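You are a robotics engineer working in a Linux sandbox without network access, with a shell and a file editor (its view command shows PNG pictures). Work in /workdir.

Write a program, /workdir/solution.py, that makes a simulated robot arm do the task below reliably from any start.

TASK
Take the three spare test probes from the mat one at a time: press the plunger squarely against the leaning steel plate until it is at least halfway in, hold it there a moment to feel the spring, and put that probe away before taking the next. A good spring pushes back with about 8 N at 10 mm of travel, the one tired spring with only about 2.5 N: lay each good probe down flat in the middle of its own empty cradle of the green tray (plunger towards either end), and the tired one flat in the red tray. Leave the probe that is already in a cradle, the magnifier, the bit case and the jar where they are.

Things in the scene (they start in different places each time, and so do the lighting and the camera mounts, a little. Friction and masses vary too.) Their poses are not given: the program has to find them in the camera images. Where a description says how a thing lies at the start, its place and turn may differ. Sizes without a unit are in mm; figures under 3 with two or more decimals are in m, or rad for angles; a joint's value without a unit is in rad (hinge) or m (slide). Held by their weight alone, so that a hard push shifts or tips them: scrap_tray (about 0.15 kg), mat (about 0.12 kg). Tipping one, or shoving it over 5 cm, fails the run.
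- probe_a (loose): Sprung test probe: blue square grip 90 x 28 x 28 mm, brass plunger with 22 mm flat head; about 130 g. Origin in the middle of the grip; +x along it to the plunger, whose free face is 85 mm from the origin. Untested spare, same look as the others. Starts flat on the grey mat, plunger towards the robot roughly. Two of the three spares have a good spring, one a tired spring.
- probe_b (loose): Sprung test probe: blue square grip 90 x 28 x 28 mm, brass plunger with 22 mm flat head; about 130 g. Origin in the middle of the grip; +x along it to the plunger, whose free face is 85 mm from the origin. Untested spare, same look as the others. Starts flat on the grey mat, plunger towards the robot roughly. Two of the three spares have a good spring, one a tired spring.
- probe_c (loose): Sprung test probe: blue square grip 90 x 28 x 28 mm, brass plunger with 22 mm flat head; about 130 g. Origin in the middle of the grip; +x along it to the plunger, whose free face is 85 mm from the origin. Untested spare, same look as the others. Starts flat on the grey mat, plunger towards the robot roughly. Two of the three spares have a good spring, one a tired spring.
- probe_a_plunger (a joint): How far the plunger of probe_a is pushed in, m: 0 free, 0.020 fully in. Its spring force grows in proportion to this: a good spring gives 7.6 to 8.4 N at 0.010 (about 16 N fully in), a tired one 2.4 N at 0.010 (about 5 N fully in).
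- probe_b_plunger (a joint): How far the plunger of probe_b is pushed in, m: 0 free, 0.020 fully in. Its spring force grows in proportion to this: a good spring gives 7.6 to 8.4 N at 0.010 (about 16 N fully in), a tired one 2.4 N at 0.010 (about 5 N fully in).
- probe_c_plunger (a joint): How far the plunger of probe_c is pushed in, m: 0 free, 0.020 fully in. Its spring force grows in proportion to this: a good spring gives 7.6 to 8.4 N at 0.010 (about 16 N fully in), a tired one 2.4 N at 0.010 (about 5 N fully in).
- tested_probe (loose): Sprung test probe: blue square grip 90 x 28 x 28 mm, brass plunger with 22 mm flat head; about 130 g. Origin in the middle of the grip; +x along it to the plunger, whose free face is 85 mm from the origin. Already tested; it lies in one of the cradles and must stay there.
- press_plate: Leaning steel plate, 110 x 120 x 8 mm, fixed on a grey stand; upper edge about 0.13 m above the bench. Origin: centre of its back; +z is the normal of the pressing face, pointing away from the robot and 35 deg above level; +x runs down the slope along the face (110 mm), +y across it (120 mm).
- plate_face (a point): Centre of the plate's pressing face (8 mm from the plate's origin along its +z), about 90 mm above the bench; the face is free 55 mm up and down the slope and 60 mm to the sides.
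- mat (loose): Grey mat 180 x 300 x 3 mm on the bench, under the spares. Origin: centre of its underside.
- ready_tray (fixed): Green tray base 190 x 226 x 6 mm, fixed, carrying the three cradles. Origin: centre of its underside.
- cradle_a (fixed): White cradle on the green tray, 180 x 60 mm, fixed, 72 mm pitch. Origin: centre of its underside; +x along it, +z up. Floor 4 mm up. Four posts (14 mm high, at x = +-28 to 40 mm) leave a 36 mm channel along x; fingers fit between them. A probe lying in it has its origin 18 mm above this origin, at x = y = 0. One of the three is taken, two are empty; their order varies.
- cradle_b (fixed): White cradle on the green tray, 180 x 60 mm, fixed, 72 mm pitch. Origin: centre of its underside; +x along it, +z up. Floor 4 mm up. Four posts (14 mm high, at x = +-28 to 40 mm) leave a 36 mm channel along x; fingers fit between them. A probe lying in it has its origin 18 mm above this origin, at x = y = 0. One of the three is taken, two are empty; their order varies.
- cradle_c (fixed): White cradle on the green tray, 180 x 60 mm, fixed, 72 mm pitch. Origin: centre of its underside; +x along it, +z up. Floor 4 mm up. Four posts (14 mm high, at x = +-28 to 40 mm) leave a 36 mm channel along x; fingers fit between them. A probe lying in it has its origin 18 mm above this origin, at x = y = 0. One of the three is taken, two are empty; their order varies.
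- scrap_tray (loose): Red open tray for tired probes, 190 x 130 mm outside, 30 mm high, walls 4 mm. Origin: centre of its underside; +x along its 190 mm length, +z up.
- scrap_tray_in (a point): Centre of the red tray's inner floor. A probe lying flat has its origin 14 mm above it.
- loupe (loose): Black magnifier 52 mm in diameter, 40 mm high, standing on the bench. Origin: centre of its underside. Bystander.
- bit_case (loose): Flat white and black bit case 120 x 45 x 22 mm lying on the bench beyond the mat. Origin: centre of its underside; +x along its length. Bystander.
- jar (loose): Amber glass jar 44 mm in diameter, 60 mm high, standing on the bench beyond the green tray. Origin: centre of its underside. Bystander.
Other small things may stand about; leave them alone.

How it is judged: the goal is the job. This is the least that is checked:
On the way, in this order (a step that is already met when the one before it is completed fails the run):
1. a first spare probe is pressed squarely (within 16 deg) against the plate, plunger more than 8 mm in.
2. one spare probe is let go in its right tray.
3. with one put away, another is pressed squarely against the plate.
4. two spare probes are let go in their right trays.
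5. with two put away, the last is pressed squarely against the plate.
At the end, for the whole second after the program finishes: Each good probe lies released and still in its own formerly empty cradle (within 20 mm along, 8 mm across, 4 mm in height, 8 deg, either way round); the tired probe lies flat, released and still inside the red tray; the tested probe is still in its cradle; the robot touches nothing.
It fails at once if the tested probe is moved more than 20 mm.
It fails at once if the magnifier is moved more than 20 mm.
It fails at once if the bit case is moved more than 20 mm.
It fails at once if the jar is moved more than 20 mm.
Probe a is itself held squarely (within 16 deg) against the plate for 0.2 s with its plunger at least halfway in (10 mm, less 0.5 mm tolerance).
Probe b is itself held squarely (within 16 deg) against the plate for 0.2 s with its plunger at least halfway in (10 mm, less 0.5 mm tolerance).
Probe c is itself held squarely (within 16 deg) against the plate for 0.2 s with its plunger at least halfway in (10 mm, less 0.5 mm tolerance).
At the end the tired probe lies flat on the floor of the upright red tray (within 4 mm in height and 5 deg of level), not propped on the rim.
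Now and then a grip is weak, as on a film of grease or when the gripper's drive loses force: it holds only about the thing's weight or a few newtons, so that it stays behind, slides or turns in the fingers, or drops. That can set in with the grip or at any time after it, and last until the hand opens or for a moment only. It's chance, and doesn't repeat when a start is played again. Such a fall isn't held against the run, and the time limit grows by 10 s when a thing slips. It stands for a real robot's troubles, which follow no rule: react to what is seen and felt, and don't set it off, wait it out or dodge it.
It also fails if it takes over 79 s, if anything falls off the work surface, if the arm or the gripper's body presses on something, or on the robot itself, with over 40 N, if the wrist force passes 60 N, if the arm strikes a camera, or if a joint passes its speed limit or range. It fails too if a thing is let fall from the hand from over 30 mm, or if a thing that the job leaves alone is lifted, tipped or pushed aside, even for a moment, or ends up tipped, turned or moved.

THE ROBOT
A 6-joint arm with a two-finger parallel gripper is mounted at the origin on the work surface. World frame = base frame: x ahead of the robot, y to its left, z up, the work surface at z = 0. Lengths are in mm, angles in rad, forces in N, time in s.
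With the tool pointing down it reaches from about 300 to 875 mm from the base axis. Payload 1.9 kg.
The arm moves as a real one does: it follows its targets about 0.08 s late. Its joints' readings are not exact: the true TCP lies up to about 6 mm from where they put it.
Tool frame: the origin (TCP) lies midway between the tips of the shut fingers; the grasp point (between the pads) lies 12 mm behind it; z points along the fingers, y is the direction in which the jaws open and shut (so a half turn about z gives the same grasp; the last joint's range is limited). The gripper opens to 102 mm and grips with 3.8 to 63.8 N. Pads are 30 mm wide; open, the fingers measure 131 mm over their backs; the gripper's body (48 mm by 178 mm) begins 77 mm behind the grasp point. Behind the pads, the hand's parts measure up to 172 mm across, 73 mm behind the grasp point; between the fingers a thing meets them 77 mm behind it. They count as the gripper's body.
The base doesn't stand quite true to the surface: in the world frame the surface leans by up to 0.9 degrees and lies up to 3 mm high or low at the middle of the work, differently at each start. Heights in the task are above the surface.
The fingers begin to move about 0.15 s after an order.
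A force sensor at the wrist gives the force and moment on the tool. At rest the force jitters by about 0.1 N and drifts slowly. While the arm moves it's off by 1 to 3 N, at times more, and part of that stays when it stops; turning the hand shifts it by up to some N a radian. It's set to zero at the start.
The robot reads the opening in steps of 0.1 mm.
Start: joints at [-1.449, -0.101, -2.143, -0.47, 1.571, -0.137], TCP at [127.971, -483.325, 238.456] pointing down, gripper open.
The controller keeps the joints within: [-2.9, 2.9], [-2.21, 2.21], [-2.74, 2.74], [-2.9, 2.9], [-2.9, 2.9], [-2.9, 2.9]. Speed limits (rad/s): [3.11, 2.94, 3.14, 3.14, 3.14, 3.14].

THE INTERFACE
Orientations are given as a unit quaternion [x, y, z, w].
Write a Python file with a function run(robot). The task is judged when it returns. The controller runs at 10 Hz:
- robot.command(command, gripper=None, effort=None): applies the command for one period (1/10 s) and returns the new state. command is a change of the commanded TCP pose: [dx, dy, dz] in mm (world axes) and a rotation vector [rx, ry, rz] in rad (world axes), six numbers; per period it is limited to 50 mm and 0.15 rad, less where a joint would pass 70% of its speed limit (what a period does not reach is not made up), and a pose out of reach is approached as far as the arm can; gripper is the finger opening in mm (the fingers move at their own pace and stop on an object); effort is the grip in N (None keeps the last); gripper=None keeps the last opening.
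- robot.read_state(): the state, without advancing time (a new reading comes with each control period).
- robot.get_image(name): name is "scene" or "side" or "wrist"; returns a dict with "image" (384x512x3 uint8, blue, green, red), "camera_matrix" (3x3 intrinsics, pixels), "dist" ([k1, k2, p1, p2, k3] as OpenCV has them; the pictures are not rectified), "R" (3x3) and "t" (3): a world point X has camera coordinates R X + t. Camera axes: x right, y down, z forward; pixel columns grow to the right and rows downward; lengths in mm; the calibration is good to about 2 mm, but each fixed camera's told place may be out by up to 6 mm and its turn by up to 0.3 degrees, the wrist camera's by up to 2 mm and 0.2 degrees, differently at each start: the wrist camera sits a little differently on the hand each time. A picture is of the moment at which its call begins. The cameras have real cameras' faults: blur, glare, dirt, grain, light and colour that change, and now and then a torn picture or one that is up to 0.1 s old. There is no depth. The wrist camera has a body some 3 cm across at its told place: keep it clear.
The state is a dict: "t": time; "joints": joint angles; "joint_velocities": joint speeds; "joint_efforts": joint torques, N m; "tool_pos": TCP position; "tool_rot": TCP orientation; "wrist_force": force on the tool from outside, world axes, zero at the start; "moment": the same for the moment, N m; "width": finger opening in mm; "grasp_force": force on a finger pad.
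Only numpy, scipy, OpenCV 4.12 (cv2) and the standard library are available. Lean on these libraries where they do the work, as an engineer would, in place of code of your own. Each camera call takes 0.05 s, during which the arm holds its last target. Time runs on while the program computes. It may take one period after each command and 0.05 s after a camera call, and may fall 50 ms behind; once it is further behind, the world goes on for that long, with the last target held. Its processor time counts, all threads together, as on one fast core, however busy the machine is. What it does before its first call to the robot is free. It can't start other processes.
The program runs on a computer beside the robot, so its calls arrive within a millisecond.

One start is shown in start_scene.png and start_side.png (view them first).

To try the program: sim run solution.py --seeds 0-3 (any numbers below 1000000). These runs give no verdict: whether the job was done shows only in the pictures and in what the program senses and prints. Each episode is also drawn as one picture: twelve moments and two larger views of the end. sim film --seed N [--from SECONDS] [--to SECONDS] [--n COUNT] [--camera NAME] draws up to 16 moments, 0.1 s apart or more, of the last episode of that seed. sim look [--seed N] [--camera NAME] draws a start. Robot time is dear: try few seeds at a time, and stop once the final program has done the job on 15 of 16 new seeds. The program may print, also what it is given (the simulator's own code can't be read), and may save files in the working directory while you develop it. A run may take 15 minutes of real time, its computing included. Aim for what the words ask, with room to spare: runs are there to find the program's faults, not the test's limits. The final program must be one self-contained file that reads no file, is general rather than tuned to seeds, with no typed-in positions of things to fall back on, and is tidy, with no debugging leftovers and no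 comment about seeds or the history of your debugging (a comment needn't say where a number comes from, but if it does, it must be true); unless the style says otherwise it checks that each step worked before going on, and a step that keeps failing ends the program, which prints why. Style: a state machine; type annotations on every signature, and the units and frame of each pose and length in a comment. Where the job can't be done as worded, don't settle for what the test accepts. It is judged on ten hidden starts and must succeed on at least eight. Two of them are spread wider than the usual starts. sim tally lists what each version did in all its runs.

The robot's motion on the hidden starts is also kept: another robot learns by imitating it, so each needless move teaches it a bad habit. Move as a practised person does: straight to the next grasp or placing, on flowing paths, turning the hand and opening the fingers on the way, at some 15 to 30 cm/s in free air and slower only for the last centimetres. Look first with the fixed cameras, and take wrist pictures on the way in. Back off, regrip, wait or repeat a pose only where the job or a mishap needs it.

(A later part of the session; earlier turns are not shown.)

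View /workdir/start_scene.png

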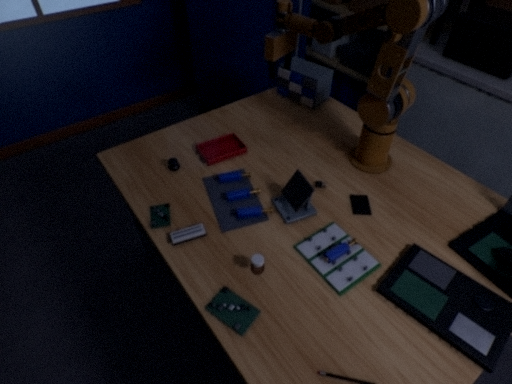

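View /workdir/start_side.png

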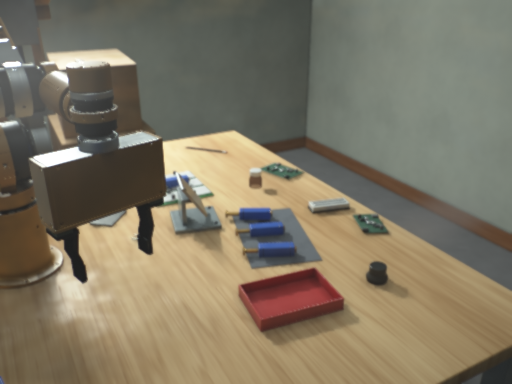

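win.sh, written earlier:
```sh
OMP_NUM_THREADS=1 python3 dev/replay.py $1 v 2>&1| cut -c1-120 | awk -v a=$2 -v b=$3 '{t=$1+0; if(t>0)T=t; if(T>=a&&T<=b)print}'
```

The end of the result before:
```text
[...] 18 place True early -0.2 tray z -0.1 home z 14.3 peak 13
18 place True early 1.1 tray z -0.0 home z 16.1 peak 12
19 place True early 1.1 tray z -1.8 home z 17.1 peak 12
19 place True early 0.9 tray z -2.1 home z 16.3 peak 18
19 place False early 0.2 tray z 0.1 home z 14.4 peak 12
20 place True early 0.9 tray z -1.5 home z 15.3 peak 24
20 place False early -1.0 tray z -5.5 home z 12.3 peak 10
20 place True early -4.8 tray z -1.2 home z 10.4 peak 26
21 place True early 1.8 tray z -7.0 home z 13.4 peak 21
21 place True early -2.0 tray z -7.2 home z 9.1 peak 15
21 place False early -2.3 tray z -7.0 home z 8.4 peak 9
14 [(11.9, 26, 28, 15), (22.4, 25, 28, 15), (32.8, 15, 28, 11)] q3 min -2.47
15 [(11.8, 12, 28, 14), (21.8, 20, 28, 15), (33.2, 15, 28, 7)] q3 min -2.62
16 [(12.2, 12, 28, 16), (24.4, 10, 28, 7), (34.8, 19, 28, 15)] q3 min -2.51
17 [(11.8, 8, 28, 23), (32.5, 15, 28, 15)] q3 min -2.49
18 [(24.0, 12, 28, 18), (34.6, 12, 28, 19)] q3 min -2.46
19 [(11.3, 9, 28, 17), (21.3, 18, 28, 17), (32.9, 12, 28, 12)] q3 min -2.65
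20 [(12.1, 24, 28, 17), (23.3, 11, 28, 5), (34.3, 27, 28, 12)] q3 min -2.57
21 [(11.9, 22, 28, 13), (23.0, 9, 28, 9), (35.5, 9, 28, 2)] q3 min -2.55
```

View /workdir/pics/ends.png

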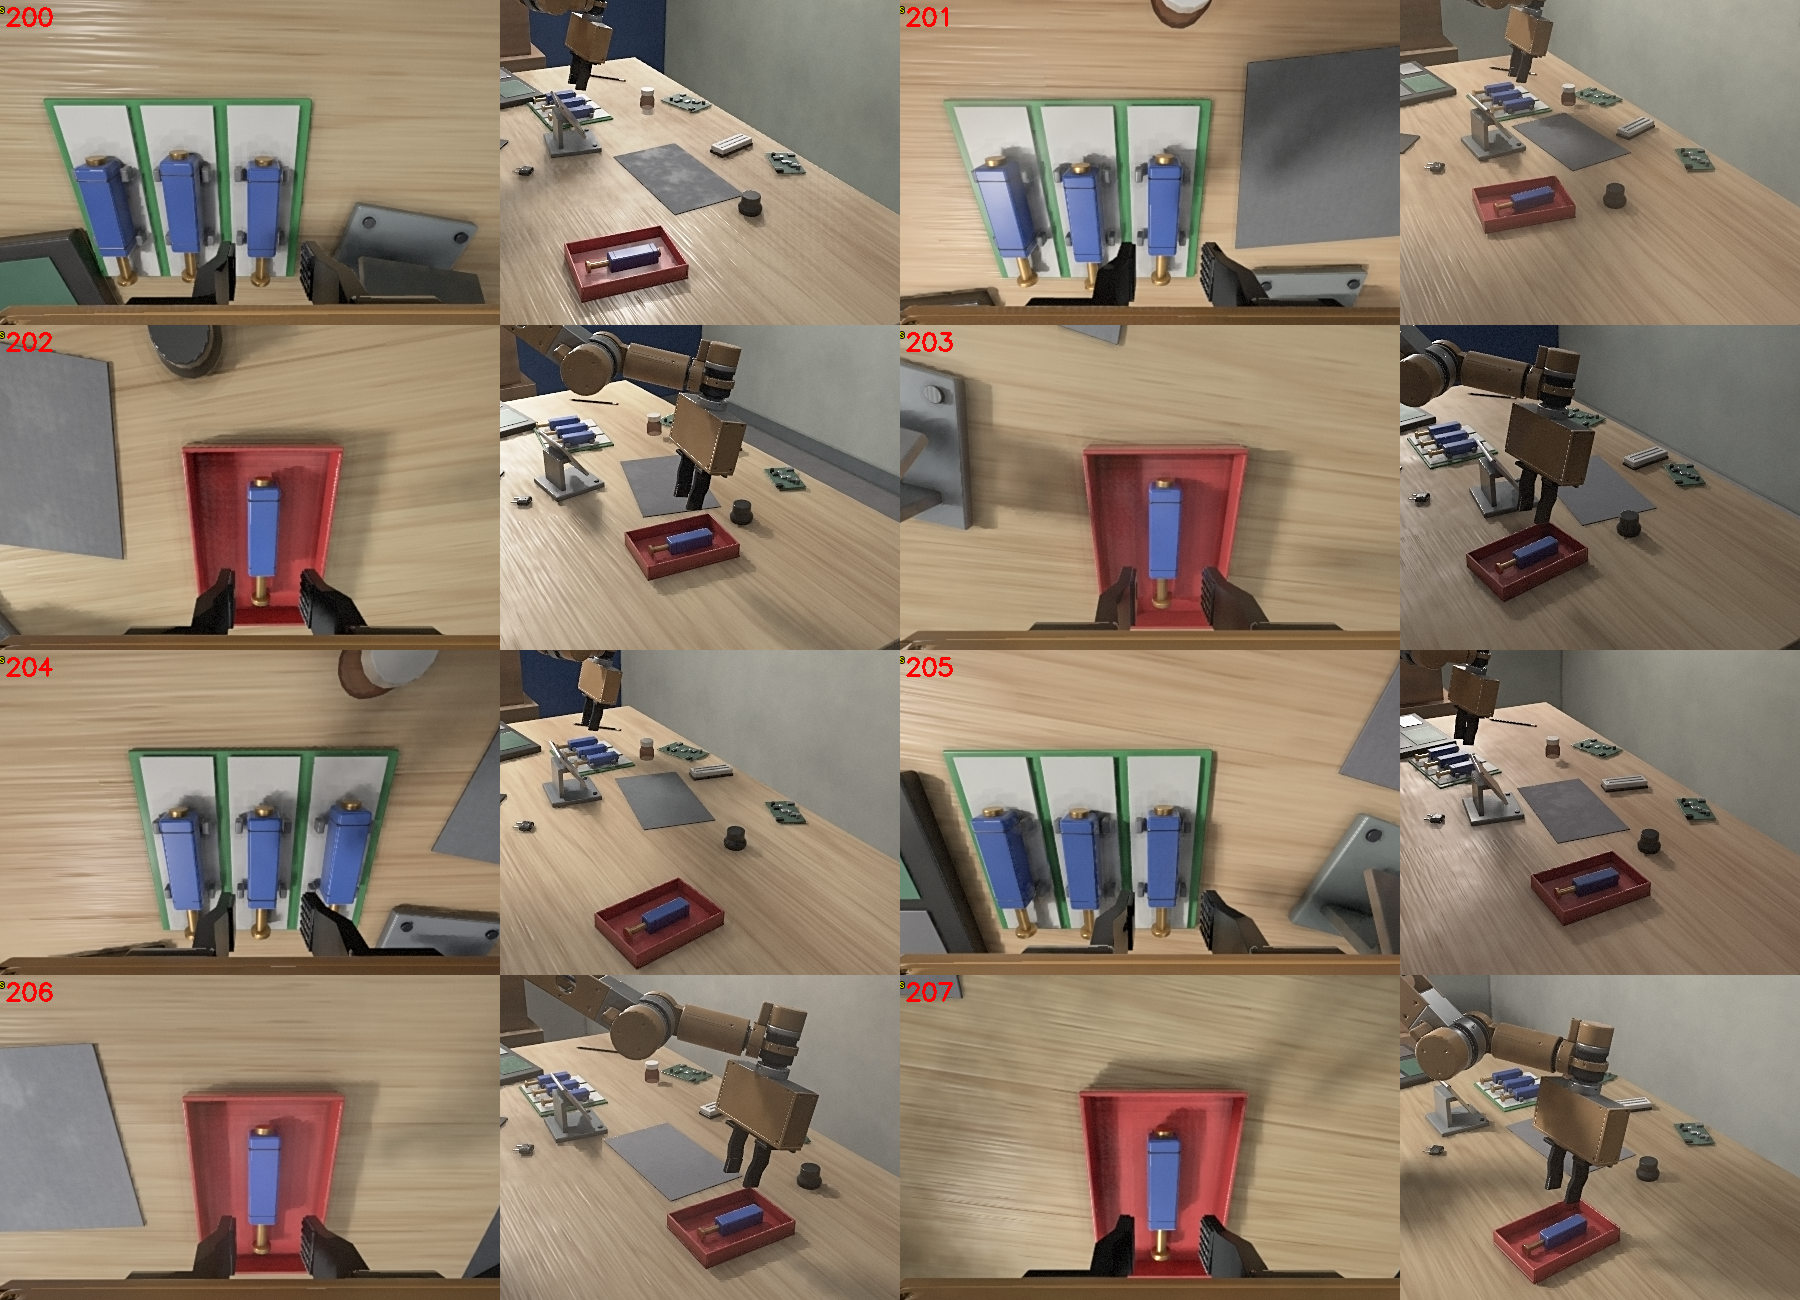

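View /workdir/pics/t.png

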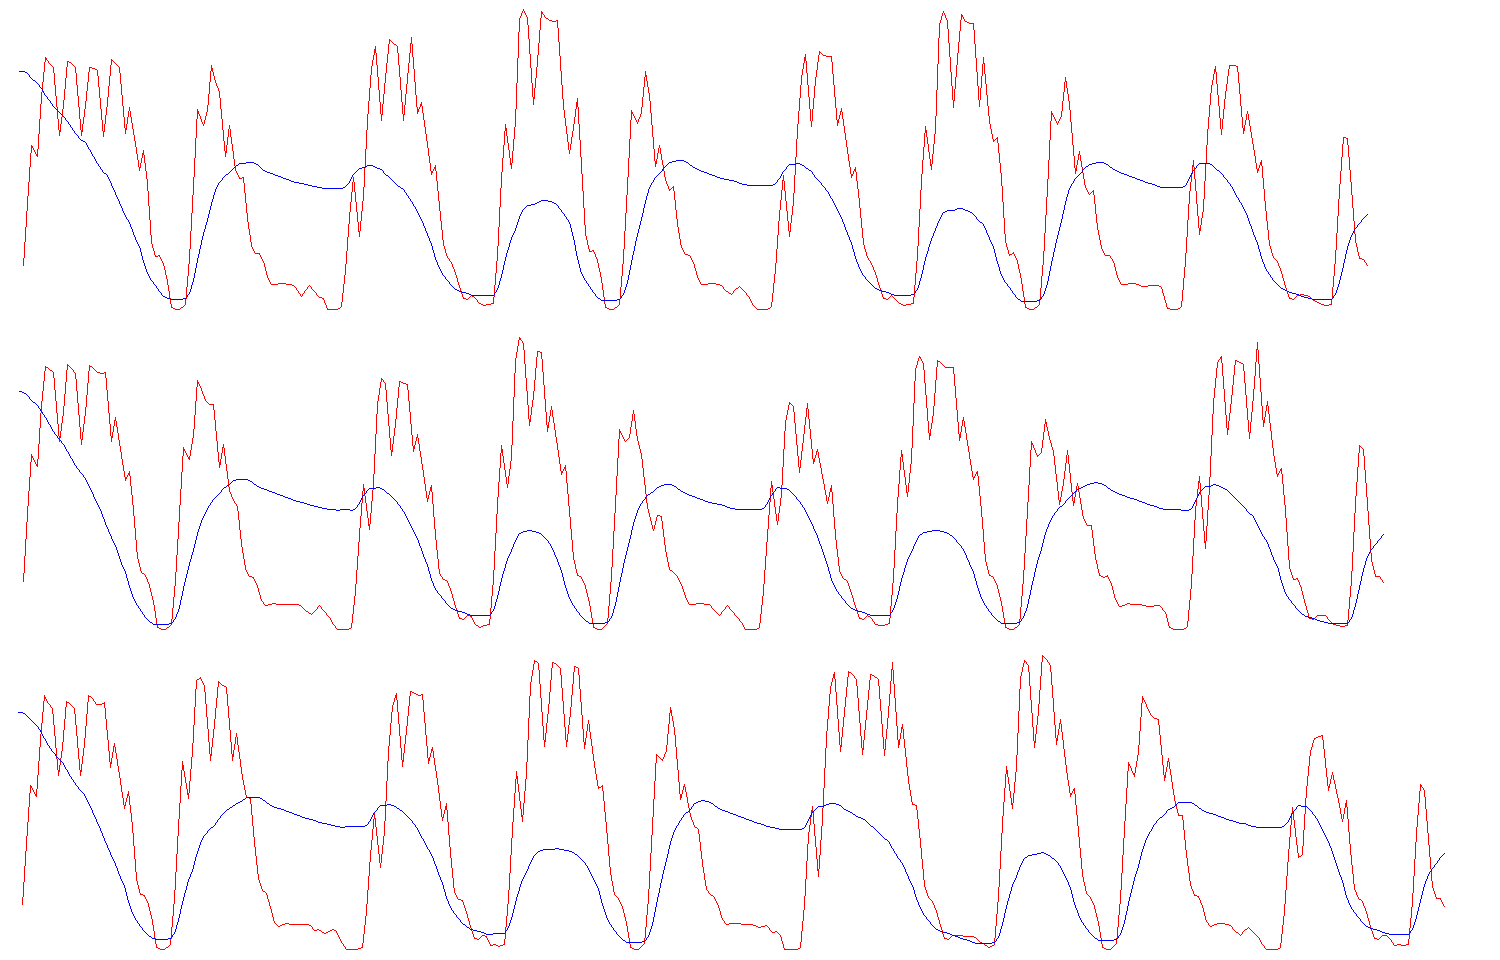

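```bash
cd /workdir; bash dev/win.sh 17 2.5 5.6 ;bash dev/win.sh 17 9 12.3;  python3 dev/wim.py 17 2.5 13; sim film --seed 201 --from 10.9 --to 12.4 --n 6 --camera side
```

View /workdir/pics/w.png

```text
2.61 [ 471.93 -234.44  142.24] v251 [-2.97 -1.11 -0.17] [-0.1  -0.05  0.03] 50.0 0
   2.61 probe [ 643.07 -114.81   11.5    -0.     -0.  ] 0.95
   2.61 plate [460.7   46.34  -1.55   0.06   0.  ] 0.58
   2.61 probe [635.   -15.24  14.78   0.14  -0.  ] 0.96
2.71 [ 490.58 -223.66  138.64] v261 [-2.34  0.21  1.35] [-0.08 -0.16  0.01] 50.0 0
2.81 [ 510.79 -208.42  130.2 ] v257 [-1.28 -0.38  0.19] [-0.04 -0.2   0.  ] 50.0 0
2.91 [ 530.33 -193.41  121.17] v256 [-0.96 -0.13  0.32] [-0.03 -0.21  0.01] 50.0 0
3.01 [ 550.03 -179.33  112.65] v256 [-2.05 -0.89  0.7 ] [-0.02 -0.23  0.02] 50.0 0
3.11 [ 569.57 -165.61  103.41] v257 [-1.66 -1.15  0.4 ] [-0.01 -0.23  0.01] 50.0 0
3.26 [ 588.79 -150.21   90.05] v257 [-3.14 -0.97  0.11] [-0.05 -0.12  0.03] 50.0 0
   3.26 probe [ 642.95 -111.04   11.85   -0.     -0.  ] 0.55
   3.26 probe [ 643.13 -110.54   11.76    0.01   -0.  ] 0.52
   3.26 probe [ 643.21 -110.28   11.53    0.     -0.  ] 0.53
   3.26 plate [463.6   53.49   1.07   0.04   0.  ] 0.68
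   3.26 probe [635.01 -12.97  13.25   0.13  -0.  ] 0.89
   3.26 probe [657.68  78.49  14.31  -0.17   0.  ] 1.00
3.36 [ 606.95 -140.5    82.95] v230 [-0.7  -0.61  1.78] [-0.01 -0.27  0.02] 50.0 0
3.51 [ 621.66 -126.76   66.15] v193 [-3.75 -0.68 -0.16] [ 0.01 -0.18  0.02] 50.0 0
   3.51 probe [ 642.04 -111.11   11.39   -0.     -0.  ] 0.89
   3.51 probe [634.86 -11.56  12.27   0.13  -0.  ] 0.99
   3.51 probe [657.48  80.6   12.06  -0.17   0.  ] 0.99
3.61 [ 632.38 -120.6    57.5 ] v162 [-0.86 -0.97  1.67] [ 0.02 -0.31  0.02] 50.0 0
3.71 [ 637.77 -114.02   43.58] v121 [-1.   -0.51  0.74] [ 0.09 -0.33  0.01] 50.0 0
3.81 [ 638.14 -111.98   31.41] v 84 [-1.44 -0.32  0.03] [ 0.05 -0.28  0.  ] 50.0 0
3.91 [ 638.76 -112.18   24.38] v 69 [-1.62 -0.97  0.21] [ 0.04 -0.27  0.01] 50.0 0
4.01 [ 639.27 -112.31   18.78] v 56 [-1.62 -0.63  0.82] [ 0.03 -0.27  0.02] 50.0 0
4.11 [ 639.18 -112.29   13.28] v 43 [-1.78 -0.65  0.67] [ 0.04 -0.27  0.01] 50.0 0
4.21 [ 638.94 -112.22    8.74] v 31 [-1.87 -0.52  0.57] [ 0.03 -0.27  0.01] 50.0 0
4.31 [ 638.65 -112.15    5.91] v  0 [-2.17 -0.74  0.39] [ 0.03 -0.28  0.01] 50.0 0
4.41 [ 638.7  -112.12    5.7 ] v  0 [-1.89 -0.52  0.54] [ 0.03 -0.27  0.01] 43.5 0
4.51 [ 638.77 -111.88    5.71] v  0 [-2.05 -1.35  0.91] [-0.08 -0.21  0.05] 27.8 50
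4.61 [ 638.79 -111.75    5.73] v  0 [-1.91 -0.81 -0.34] [ 0.02 -0.33  0.02] 27.8 50
   4.61 HAND [ 0.96  0.53 -8.26 -0.    0.24] 0.94 across 1.2 nearer 3.2
4.76 [ 638.86 -111.63    6.63] v 47 [-1.55 -0.73 -1.28] [ 0.03 -0.38  0.02] 27.9 25
4.86 [ 637.99 -111.4    11.79] v110 [-1.87 -0.63 -1.89] [ 0.03 -0.36  0.01] 27.9 25
4.96 [ 637.42 -111.26   24.12] v173 [-1.42 -0.66 -2.54] [ 0.04 -0.35  0.01] 27.9 25
5.06 [ 638.32 -110.77   43.79] v229 [-1.49 -1.52 -1.  ] [-0.02 -0.41  0.03] 27.9 25
5.21 [ 638.68 -105.37   71.21] v249 [ 0.26 -2.31 -0.83] [-0.09 -0.46  0.04] 27.9 25
5.31 [631.33 -92.63  85.46] v240 [-1.47 -0.38 -0.66] [-0.02 -0.28  0.02] 27.9 25
5.41 [625.23 -75.47 103.22] v231 [-1.35 -1.    0.49] [ 0.02 -0.2   0.02] 27.9 25
5.51 [618.23 -56.75 116.4 ] v226 [-1.19 -0.84 -0.57] [ 0.03 -0.11  0.01] 27.9 25
9.06 [511.47  54.49 118.36] v  0 [ 2.87 -0.63 -0.04] [ 0.04 -0.36  0.02] 27.8 50
   spring 26.9 2.30 [ 0.24 12.5   3.28]
9.1 s: 3.3 N at 14.4 mm, a tired spring
9.16 [511.72  54.48 118.23] v 47 [ 1.48 -0.67  0.14] [ 0.06 -0.11  0.02] 27.8 50
9.26 [516.07  54.32 120.39] v111 [ 0.29 -0.58 -0.95] [0.03 0.17 0.01] 27.8 50
9.36 [525.93  54.37 127.24] v155 [-0.4  -0.78 -1.74] [-0.    0.46  0.01] 27.8 50
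9.46 [537.91  54.25 136.42] v106 [ 0.16 -1.07 -1.32] [0.06 0.32 0.03] 27.8 50
9.61 [545.18  49.59 142.6 ] v123 [-1.07  0.24 -1.32] [0.12 0.39 0.05] 27.8 50
9.71 [544.81  37.58 142.21] v182 [-0.29  0.59 -2.16] [0.09 0.33 0.04] 27.8 50
9.81 [542.26  18.06 143.36] v241 [-0.54 -0.11 -1.08] [0.07 0.26 0.03] 27.8 50
9.91 [535.87  -5.87 142.35] v261 [-0.64 -0.77 -1.32] [0.03 0.22 0.01] 27.8 50
10.01 [527.43 -30.65 139.77] v262 [-0.28 -1.29 -0.65] [0.02 0.18 0.01] 27.8 50
10.16 [517.55 -57.26 136.4 ] v263 [ 0.21  0.69 -0.69] [0.18 0.06 0.04] 27.8 50
   10.16 scrap [ 408.57 -247.65   -2.9    -0.15   -0.  ] 0.86
10.26 [506.94 -77.67 130.65] v273 [-1.32 -0.23 -1.47] [0.07 0.05 0.02] 27.8 50
10.36 [ 494.9  -102.06  126.41] v269 [-1.26 -1.81 -1.14] [0.02 0.02 0.02] 27.8 50
10.46 [ 483.12 -126.04  121.76] v268 [-1.47 -0.45 -1.26] [ 0.02 -0.03  0.01] 27.8 50
10.56 [ 471.86 -149.63  116.61] v268 [-0.92 -0.48 -1.27] [ 0.02 -0.09  0.01] 27.8 50
10.66 [ 460.49 -172.91  109.95] v269 [-0.52 -0.6   0.08] [ 0.01 -0.16  0.01] 27.8 50
10.81 [ 447.91 -197.35  100.39] v264 [-0.59  1.06 -0.66] [ 0.15 -0.23 -0.01] 27.8 50
   10.81 scrap [ 408.13 -250.16   -5.49   -0.15   -0.  ] 0.90
10.91 [ 439.79 -216.28   92.32] v246 [-1.61 -0.33  0.13] [ 0.   -0.26  0.01] 27.8 50
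11.06 [ 429.61 -236.3    77.14] v198 [-2.2  -0.67  0.36] [ 0.05 -0.3   0.  ] 27.8 50
   11.06 scrap [ 408.21 -252.18   -2.26   -0.15   -0.  ] 0.70
11.16 [ 425.55 -246.78   66.64] v145 [-1.37 -0.79 -0.41] [-0.07 -0.32  0.02] 27.8 50
11.26 [ 422.56 -253.02   53.78] v105 [-1.85 -1.15 -1.08] [-0.1  -0.33  0.03] 27.8 50
11.36 [ 422.28 -254.21   43.66] v 75 [-1.9  -0.28 -0.94] [-0.02 -0.37  0.01] 27.8 50
11.46 [ 422.69 -254.62   36.92] v 63 [-2.08 -0.09 -0.41] [-0.02 -0.34  0.02] 27.8 50
11.56 [ 423.09 -254.97   31.53] v 51 [-1.95 -0.79 -0.57] [-0.02 -0.34  0.01] 27.8 50
11.66 [ 423.09 -255.04   26.7 ] v 39 [-2.16 -0.06  1.31] [ 0.12  0.1  -0.02] 27.8 50
11.76 [ 423.28 -255.57   23.49] v 27 [-2.76  0.91  8.87] [ 0.48  1.2  -0.13] 27.8 50
11.86 [ 423.16 -255.55   21.95] v 35 [-2.6   0.52  8.34] [ 0.36  1.08 -0.09] 27.8 50
11.96 [ 423.45 -255.72   23.48] v 15 [-1.31  0.03  1.75] [ 0.11 -0.12 -0.04] 27.8 50
12.06 [ 423.26 -255.72   23.14] v  0 [-1.62 -0.18  0.26] [-0.01 -0.27  0.01] 34.3 0
12.16 [ 422.98 -255.7    22.67] v  0 [-1.67 -0.25  0.54] [-0.01 -0.27  0.01] 42.8 0
   12.16 probe [ 433.94 -253.49    9.91   -0.01   -0.  ] 0.90
picture: /workdir/pics/part_1_201.png
```

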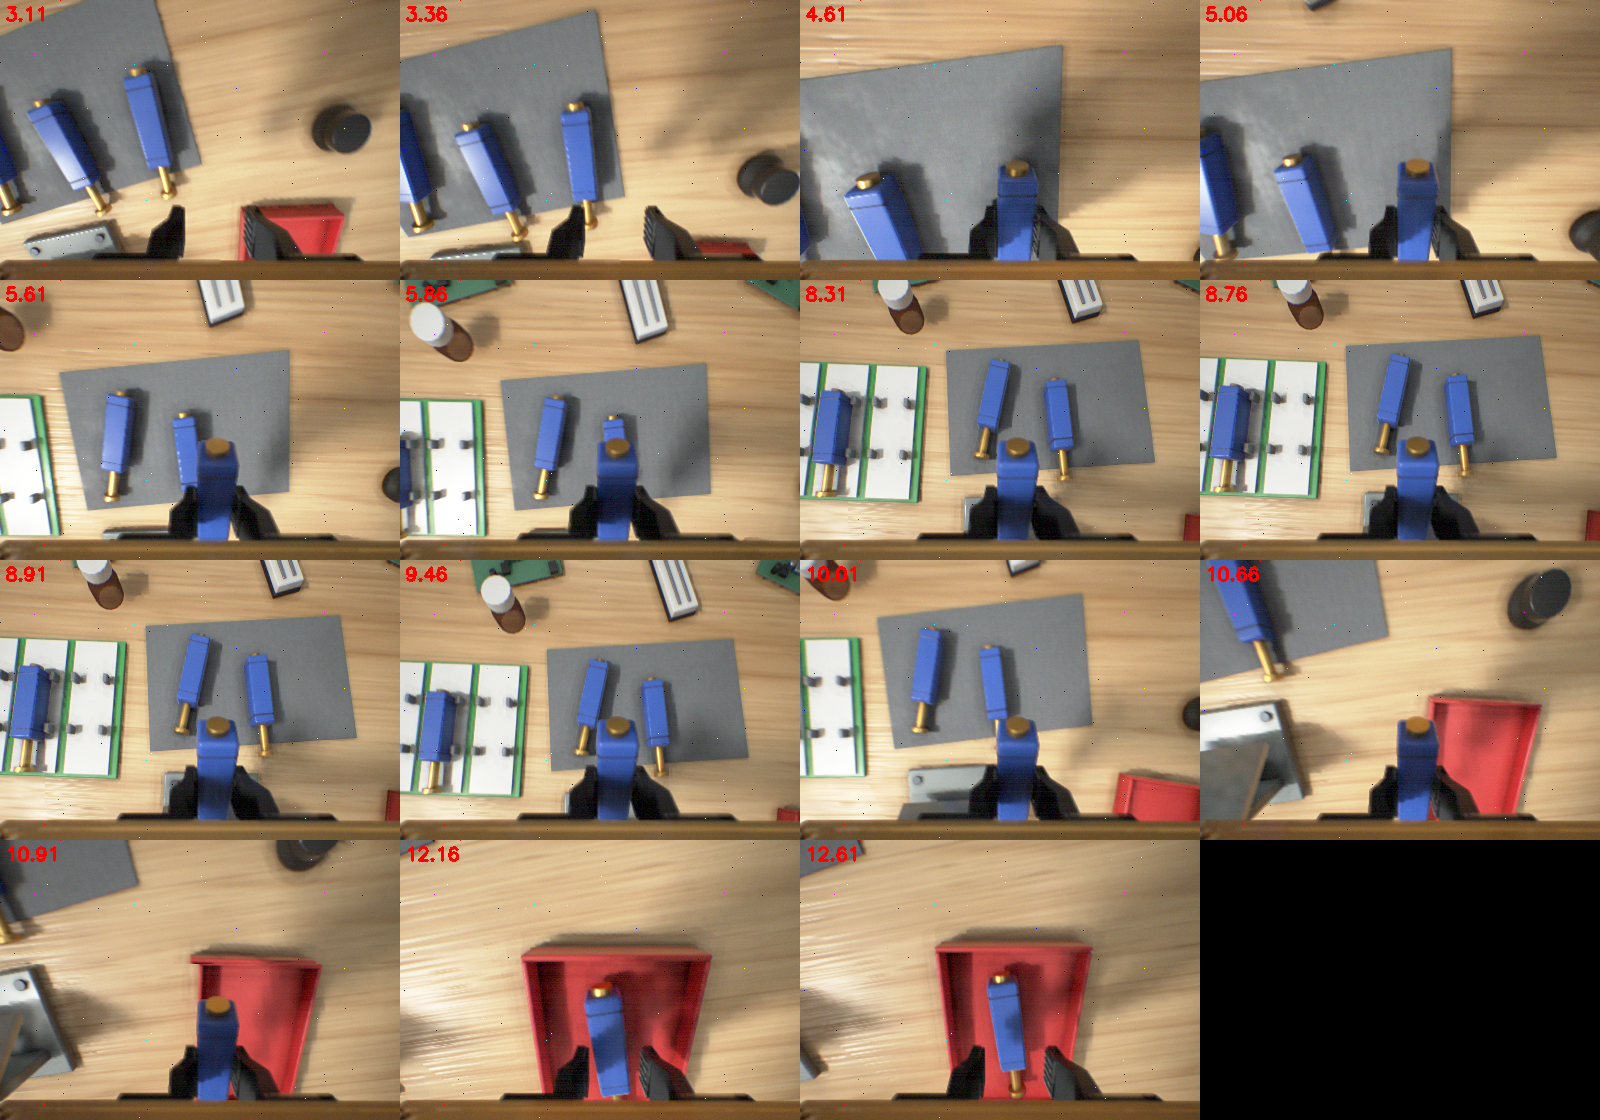

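```bash
cd /workdir; export OMP_NUM_THREADS=1; python3 - <<'E'
import pickle,numpy as np,glob,itertools
for k in range(22):
    L=[e for e in pickle.load(open(f'data/r{k}.pkl','rb')) if e[0]=='c']
    ev=[(round(e[1]['t'],1),round(e[1]['grasp_force'],1)) for i,e in enumerate(L) if i>4 and all(x[3]==0 and x[4]>30 for x in L[i-4:i+1]) and 26<e[1]['width']<29 and e[1]['grasp_force']<.9*e[4]]
    if ev: print(k,len(ev),ev[:4],ev[-2:])
E
cat > dev/et.py <<'E'
import sys,pickle,glob; sys.path[:0]=['.','dev']
import numpy as np,cv2, solution as S
np.set_printoptions(precision=2,suppress=True,linewidth=170)
G=[]
for k in range(14,22):
    log=pickle.load(open(f'data/r{k}.pkl','rb'));H=pickle.load(open(f'data/h{k}.pkl','rb'))
    firsts=[e for e in H if e['v'][4]==0];st=None
    for e in log:
        if e[0]=='c': st=e
        if e[0]=='i' and e[1]=='wrist' and st and st[3]==0 and 26<st[1]['width']<29:
            f=[x for x in firsts if abs(x['t']-e[3])<1e-6]
            if f: G.append(dict(k=k,t=e[3],pose=f[0]['pose'],cam=f[0]['v'][1:],ims=[]))
            G[-1]['ims'].append((e[3],e[2]['image']))
for k in list(range(1,14)):
    for e in pickle.load(open(f'data/h{k}.pkl','rb')):
        if e['v'][4]==0:
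            if e['first']: G.append(dict(k=k,t=e['t'],pose=e['pose'],cam=e['v'][1:],ims=[]))
            G[-1]['ims'].append((e['t'],e['v'][0]))
for g in G:
    g['ims']=[(t,im if im.dtype!='u1' else S.make_view([dict(image=im,camera_matrix=np.eye(3),dist=np.zeros(5),R=np.eye(3),t=np.zeros(3))],0).image.astype('f2')) for t,im in g['ims']]
pickle.dump(G,open('data/G.pkl','wb'))
rows=[]
for g in G:
    ims=[];o=[]
    for t,im in g['ims']:
        v=S.View(im.astype('f4'),*g['cam'])
        if not o: ref=S.fit_edges(v,S.Thing(S.PROBE,g['pose'],S.spread(4,4,.003,.12)))[0].pose
        f,s=S.fit_edges(v,S.Thing(S.PROBE,ref,S.spread(4,4,.003,.2)));o.append('%3d(%d)'%(np.degrees(f.pose[4]-ref[4]),s*10))
    print(g['k'],'%5.1f'%g['t'],' '.join(o[1:]))
    if (g['k'],round(g['t'])) in [(17,5),(17,15),(18,4),(18,5),(12,41),(9,4),(9,5),(4,4),(2,4),(2,5),(14,4),(14,5)]:
        c=[cv2.resize(np.clip(g['ims'][i][1][145:265,240:310].astype('f4')*200,0,255).astype('u1'),None,fx=3,fy=3,interpolation=cv2.INTER_CUBIC) for i in (0,1,2,-1)]
        r=np.hstack(c);cv2.putText(r,'%d %.0f'%(g['k'],g['t']),(5,20),0,.7,(0,0,255),2);rows.append(r)
if len(rows)%2: rows.append(rows[0]*0)
cv2.imwrite('pics/w.png',np.vstack([np.hstack(rows[i:i+2]) for i in range(0,len(rows),2)]))
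E
python3 dev/et.py;  bash dev/win.sh 17 5.5 9.1 | cut -c1-110
```

View /workdir/pics/w.png

View /workdir/pics/part_1_201.png

```text
4 2 [(28.5, 33.7), (28.6, 15.1)] [(28.5, 33.7), (28.6, 15.1)]
7 1 [(27.6, 25.3)] [(27.6, 25.3)]
8 31 [(6.7, 19.0), (13.3, 23.1), (13.4, 22.9), (13.5, 22.9)] [(16.2, 22.9), (16.3, 22.9)]
10 1 [(12.6, 12.1)] [(12.6, 12.1)]
12 1 [(41.6, 25.3)] [(41.6, 25.3)]
17 37 [(4.8, 25.1), (4.9, 24.9), (5.0, 24.9), (5.1, 24.9)] [(8.5, 24.9), (8.6, 24.9)]
18 1 [(4.5, 37.5)] [(4.5, 37.5)]
14   4.5   0(9)   0(9)   1(8)   1(9)   0(9)   0(9)   0(9)   0(9)   0(8)  -1(9)  -2(8)
14  15.3   0(9)   4(8)   0(9)   0(9)   0(9)   0(9)   0(9)   0(9)   0(9)  -1(9)
14  25.8   0(9)   1(10)   1(9)   0(9)   0(9)   0(9)   0(9)   0(10)   1(10)
15   4.1   0(10)  -1(9)  -1(8)  -2(10)  -2(10)  -2(9)  -3(10)  -2(9)  -1(8)   0(8)
15  15.0   0(9)   0(9)   0(9)   0(10)   0(10)   0(9)   0(9)   0(8)   0(8)   0(8)
15  25.3   0(9)   0(9)   0(10)   0(9)  -1(9)  -1(9)   0(9)  -1(10)  -1(9)   0(9)   0(8)
16   4.1   1(7)   2(7)   1(8)   0(7)   0(8)   0(7)   0(8)   0(8)   0(8)   0(9)   0(6)   0(7)
16  16.0   0(8)   0(9)   0(9)   0(8)   0(8)   0(8)   0(8)   0(8)   0(10)   0(10)   0(10)   1(9)
16  27.8   0(8)   0(8)   0(8)   0(8)   0(8)   0(8)   0(8)   0(8)   0(8)
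17   4.6   7(9)   7(6)   8(8)  10(8)  11(8)  11(8)  11(8)   6(8)  10(7)   4(8)
17  15.2  -1(9)   0(9)   0(8)   0(8)   0(8)   0(8)   0(8)   0(8)  -2(8)   0(6)
17  25.6   0(10)  -1(10)   0(9)  -1(9)  -1(9)   0(9)   0(8)  -2(9)  -2(8)
18   4.4   1(8)   0(8)  -2(8)   1(7)   0(8)   0(9)   0(8)   1(8)   0(8)   0(9)   0(9)   2(9)   3(8)
18  16.7  -2(9)  -3(8)  -3(8)  -1(8)  -1(9)  -1(9)  -1(9)  -2(9)  -3(8)  -4(8)
18  27.5  -1(9)  -1(8)  -2(8)  -1(9)  -1(9)  -2(9)   0(8)  -2(9)  -1(7)   0(7)
19   4.3   0(8)   1(7)   0(7)   0(8)  -1(9)   0(9)  -1(9)  -1(9)  -2(9)  -3(7)   3(6)   0(6)
19  14.5   0(8)  -1(8)  -2(9)  -1(9)  -1(9)  -1(9)  -2(8)  -2(7)  -1(6)
19  24.3   0(8)   0(8)   0(7)  -1(9)  -1(9)  -3(9)  -1(8)  -1(9)   0(8)   0(8)   0(7)
20   4.3   0(8)   1(8)   0(6)   1(8)   2(8)   2(8)   1(7)   0(9)   0(9)   6(4)   0(7)
20  15.5   0(9)   0(7)   1(8)   0(8)   1(8)   0(7)   0(7)  -1(8)   0(9)   1(9)
20  26.6   0(9)   1(9)   0(8)   0(8)   0(8)   0(8)   0(7)   0(8)   0(9)  -1(8)  -3(8)
21   4.1   0(8)   2(7)   0(6)   0(7)  -1(8)  -1(8)  -1(8)  -1(7)  -1(9)   0(7)  -1(6)
21  15.7   1(9)   0(9)   0(8)   0(8)   0(8)   0(8)   0(8)   0(8)   0(7)   0(6)
21  26.8  -1(9)  -1(9)   0(8)  -1(7)  -2(8)  -1(8)  -1(8)   0(8)  -1(9)  -1(10)  -1(9)
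1   4.1   0(9)   2(8)   1(8)   0(9)   0(9)   0(7)   1(8)   0(9)   0(9)
1  14.7   0(8)   0(8)   0(8)   0(8)   0(8)  -1(8)   0(9)   0(7)
1  24.3   0(9)   1(8)   1(8)   0(9)   0(9)   0(9)   0(9)   0(8)   0(9)
2   4.5   0(10)   0(8)   1(8)   0(10)   0(9)   0(10)   0(9)   2(10)   0(10)   0(10)   1(9)
2  15.6   0(10)   0(9)   0(9)   0(9)   0(9)   0(9)   0(9)   0(9)  -1(8)   0(9)
2  25.9   0(10)   0(10)   0(10)   0(9)   0(9)   0(9)   0(9)   0(9)   1(7)
3   4.7   0(8)   2(8)   0(8)   0(8)   0(9)   0(9)   1(9)   0(8)   2(7)  -1(7)
3  15.3   0(9)   2(9)  -1(9)  -2(9)  -2(9)   0(9)  -1(9)  -2(9)  -2(9)  -1(9)
3  26.3   0(9)   0(9)  -1(9)  -1(9)  -1(9)  -1(9)  -1(9)  -1(10)  -2(9)
4   4.4   0(9)   0(8)  -1(7)   0(8)   0(9)   0(9)   0(8)   0(9)   0(8)
4  16.0   1(9)   0(9)   0(9)   0(8)   0(9)   0(9)   0(9)  -1(8)   0(8)   0(8)
4  26.1   0(9)   0(8)  -1(9)  -1(8)  -1(8)  -1(9)  -1(9)   0(8)
5   4.3   0(9)   0(8)   1(9)   0(8)   0(9)   0(9)   0(9)   0(9)   0(8)
5  14.4   0(9)   1(9)   0(9)   0(9)   0(9)   0(9)   0(9)   0(8)
5  24.4   0(10)   0(9)   0(9)   0(9)   0(10)   0(9)   0(9)   0(9)   1(9)
6   4.2   0(8)   2(6)  -1(7)   0(9)   0(9)   0(8)   0(8)   0(8)   0(7)  -1(8)
6  15.1   0(8)  -2(7)   0(9)  -1(8)  -2(8)  -1(8)   0(8)  -2(7)  -1(6)   0(7)
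6  25.1  -1(6)   3(6)
6  31.8   1(7)   0(8)   0(7)   1(8)   2(8)   1(9)   0(8)   1(8)   0(7)
7   4.2   0(9)   0(8)   0(9)  -2(9)  -3(9)  -3(9)  -3(9)  -2(8)  -2(8)  -2(9)  -1(9)  -1(9)
7  16.7   0(9)   0(9)  -2(8)  -3(9)  -3(10)  -3(9)  -3(9)  -1(8)  -1(9)
7  26.8   0(9)   3(9)   1(7)   0(9)   0(9)   0(9)   0(9)   1(8)   1(9)   2(2)
8   4.6   0(9)   0(8)   1(7)   1(8)   1(8)   0(8)   2(7)
8  13.1   0(9)   1(9)   1(9)
8  22.7   0(9)   0(9)   0(9)
9   4.4   0(10)   0(7)  -3(8)
9  11.5   2(9)   2(9)   0(9)   0(9)   0(9)   0(8)   0(8)   0(9)   2(9)
9  23.8   0(10)   1(9)   1(8)   1(9)   0(9)   0(8)
9  34.9   0(9)   1(8)   0(8)   0(9)   0(9)   1(9)   1(9)   1(8)   0(9)   0(9)  -1(9)
9  46.4   0(10)   0(8)  -1(8)   0(8)   0(9)   0(9)   0(8)  -1(8)  -1(7)   0(7)
10   4.6   0(9)   0(7)   0(6)
10  12.1   0(9)  -3(6)   2(6)
11   4.2   0(8)   0(7)  -1(7)  -1(7)   0(9)   0(9)   0(8)   0(8)   1(8)   3(7)   0(7)
11  15.7   0(7)   1(3)  -8(1)
12   4.3  -1(9)   0(8)  -1(9)  -2(8)  -3(9)  -3(9)  -3(9) -14(2)
12  11.9   0(9)   1(9)   0(9)   0(9)   0(9)   0(9)
12  20.2   0(10)   0(9)  -1(9)  -2(9)  -2(9)  -2(9)
12  31.3   0(9)   0(9)   0(8)  -2(9)  -2(9)  -2(9)  -2(9)  -1(8)   0(9)
12  41.4   2(9)   3(8)   2(8)   1(8)   1(8)   1(8)   1(8)   2(7)   3(9)
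13   4.5   0(9)
5.51 [618.23 -56.75 116.4 ] v226 [-1.19 -0.84 -0.57] [ 0.03 -0.11  0.01] 27.9 25
5.61 [610.29 -37.51 125.41] v223 [-1.3  -1.93 -0.81] [ 0.04 -0.01  0.01] 27.9 25
5.76 [601.68 -16.34 133.75] v222 [ 0.04 -2.06 -0.64] [-0.09 -0.06  0.  ] 27.9 25
5.86 [594.43  -0.01 139.1 ] v199 [-1.03 -1.4  -1.79] [0.02 0.16 0.01] 27.9 25
6.01 [585.02  19.04 145.21] v165 [ 0.03 -1.72 -1.09] [-0.05  0.15 -0.  ] 27.9 25
6.11 [579.21  30.4  149.28] v131 [-0.63 -0.49 -0.57] [0.04 0.29 0.01] 27.9 25
6.21 [571.82  41.28 150.94] v 98 [-0.73 -0.55 -2.05] [0.05 0.38 0.02] 27.9 25
6.31 [566.45  48.89 152.64] v 69 [-0.59 -0.56 -1.34] [0.05 0.38 0.02] 27.9 25
6.41 [561.82  53.45 152.76] v 60 [ 0.37 -0.96 -1.22] [0.04 0.39 0.02] 27.9 25
6.51 [556.99  56.08 151.18] v 54 [-0.27 -0.51 -1.59] [0.04 0.4  0.02] 27.9 25
6.61 [552.49  56.62 148.26] v 43 [-0.32 -0.66 -1.59] [0.   0.41 0.01] 27.9 25
6.71 [548.99  56.73 145.29] v 32 [-0.03 -0.61 -1.35] [0.01 0.42 0.01] 27.9 25
6.81 [546.53  56.56 143.27] v 25 [-0.11 -0.97 -1.88] [0.01 0.4  0.01] 27.9 25
   spring -16.1 -1.20 [0.24 0.   0.  ]
6.91 [544.53  56.21 141.8 ] v 25 [ 0.05 -0.85 -1.3 ] [0.01 0.4  0.01] 27.9 25
   spring -13.7 -0.74 [0.24 0.   0.23]
7.01 [542.48  55.91 140.31] v 25 [-0.14 -1.09 -1.47] [0.01 0.4  0.01] 27.9 25
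   spring -11.1 -0.99 [ 0.24  0.   -0.02]
7.11 [540.36  55.7  138.75] v 25 [ 0.09 -1.16 -1.5 ] [0.02 0.4  0.01] 27.9 25
   spring -8.5 -0.83 [0.24 0.   0.11]
7.21 [538.27  55.53 137.23] v 25 [ 0.17 -0.91 -1.27] [0.01 0.4  0.01] 27.9 25
   spring -5.9 -0.62 [0.24 0.   0.26]
7.31 [536.21  55.46 135.76] v 25 [-0.16 -0.84 -1.56] [0.02 0.41 0.01] 27.9 25
   spring -3.4 -1.06 [ 0.24  0.   -0.15]
7.41 [534.15  55.38 134.3 ] v 25 [-0.31 -1.17 -1.65] [0.01 0.4  0.01] 27.9 25
   spring -0.8 -1.24 [ 0.24  0.   -0.29]
7.51 [532.09  55.31 132.86] v 25 [-0.27 -0.88 -1.33] [0.01 0.4  0.01] 27.9 25
   spring 1.7 -1.02 [ 0.24  1.75 -0.06]
7.61 [530.04  55.24 131.42] v 25 [-0.03 -1.06 -1.28] [0.01 0.4  0.01] 27.9 25
   spring 4.2 -0.79 [0.24 3.25 0.17]
7.71 [528.    55.16 129.99] v 25 [-0.33 -0.63 -1.42] [0.01 0.4  0.01] 27.9 25
   spring 6.7 -1.11 [ 0.24  6.75 -0.15]
7.81 [525.94  55.07 128.55] v 25 [-0.02 -0.88 -1.47] [0.  0.4 0. ] 27.9 25
   spring 9.2 -0.89 [0.24 8.25 0.08]
7.91 [523.9   54.99 127.12] v 25 [-0.3  -0.91 -1.16] [0.01 0.39 0.01] 27.9 25
   spring 11.7 -0.94 [ 0.24 11.    0.02]
8.01 [521.88  54.91 125.71] v 25 [ 0.07 -0.92 -1.59] [0.01 0.31 0.01] 27.9 25
   spring 14.2 -0.89 [ 0.24 13.    0.08]
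8.11 [519.97  54.82 124.45] v 25 [ 0.9  -0.83 -0.95] [0.01 0.21 0.02] 27.9 25
   spring 16.4 0.16 [ 0.24 12.5   1.13]
8.21 [518.02  54.72 123.13] v 25 [ 1.13 -1.17 -0.12] [0.   0.11 0.01] 27.9 25
   spring 18.8 0.81 [ 0.24 12.    1.79]
8.31 [516.01  54.63 121.75] v 25 [ 1.57 -0.8   0.17] [-0.01  0.01  0.01] 27.9 25
   spring 21.3 1.35 [ 0.24 12.    2.32]
8.46 [513.84  54.51 120.16] v 25 [ 1.89 -0.64  0.56] [-0.03 -0.11  0.  ] 27.9 25
   spring 23.9 1.84 [ 0.24 12.    2.81]
8.56 [512.29  54.45 119.15] v 10 [ 2.19 -1.28  0.68] [-0.03 -0.12  0.  ] 27.9 25
   spring 25.8 2.14 [ 0.24 12.25  3.1 ]
8.66 [511.45  54.49 118.34] v  0 [ 2.99 -0.89 -0.25] [ 0.01 -0.35  0.01] 27.8 50
   spring 26.9 2.27 [ 0.24 12.25  3.25]
8.76 [511.47  54.49 118.36] v  0 [ 2.94 -0.96 -0.04] [ 0.04 -0.36  0.02] 27.8 50
   spring 26.9 2.35 [ 0.24 12.5   3.31]
8.91 [511.47  54.49 118.37] v  0 [ 2.83 -0.85 -0.02] [ 0.03 -0.35  0.01] 27.8 50
   spring 26.9 2.28 [ 0.24 12.5   3.25]
9.06 [511.47  54.49 118.36] v  0 [ 2.87 -0.63 -0.04] [ 0.04 -0.36  0.02] 27.8 50
   spring 26.9 2.30 [ 0.24 12.5   3.28]
9.1 s: 3.3 N at 14.4 mm, a tired spring
```

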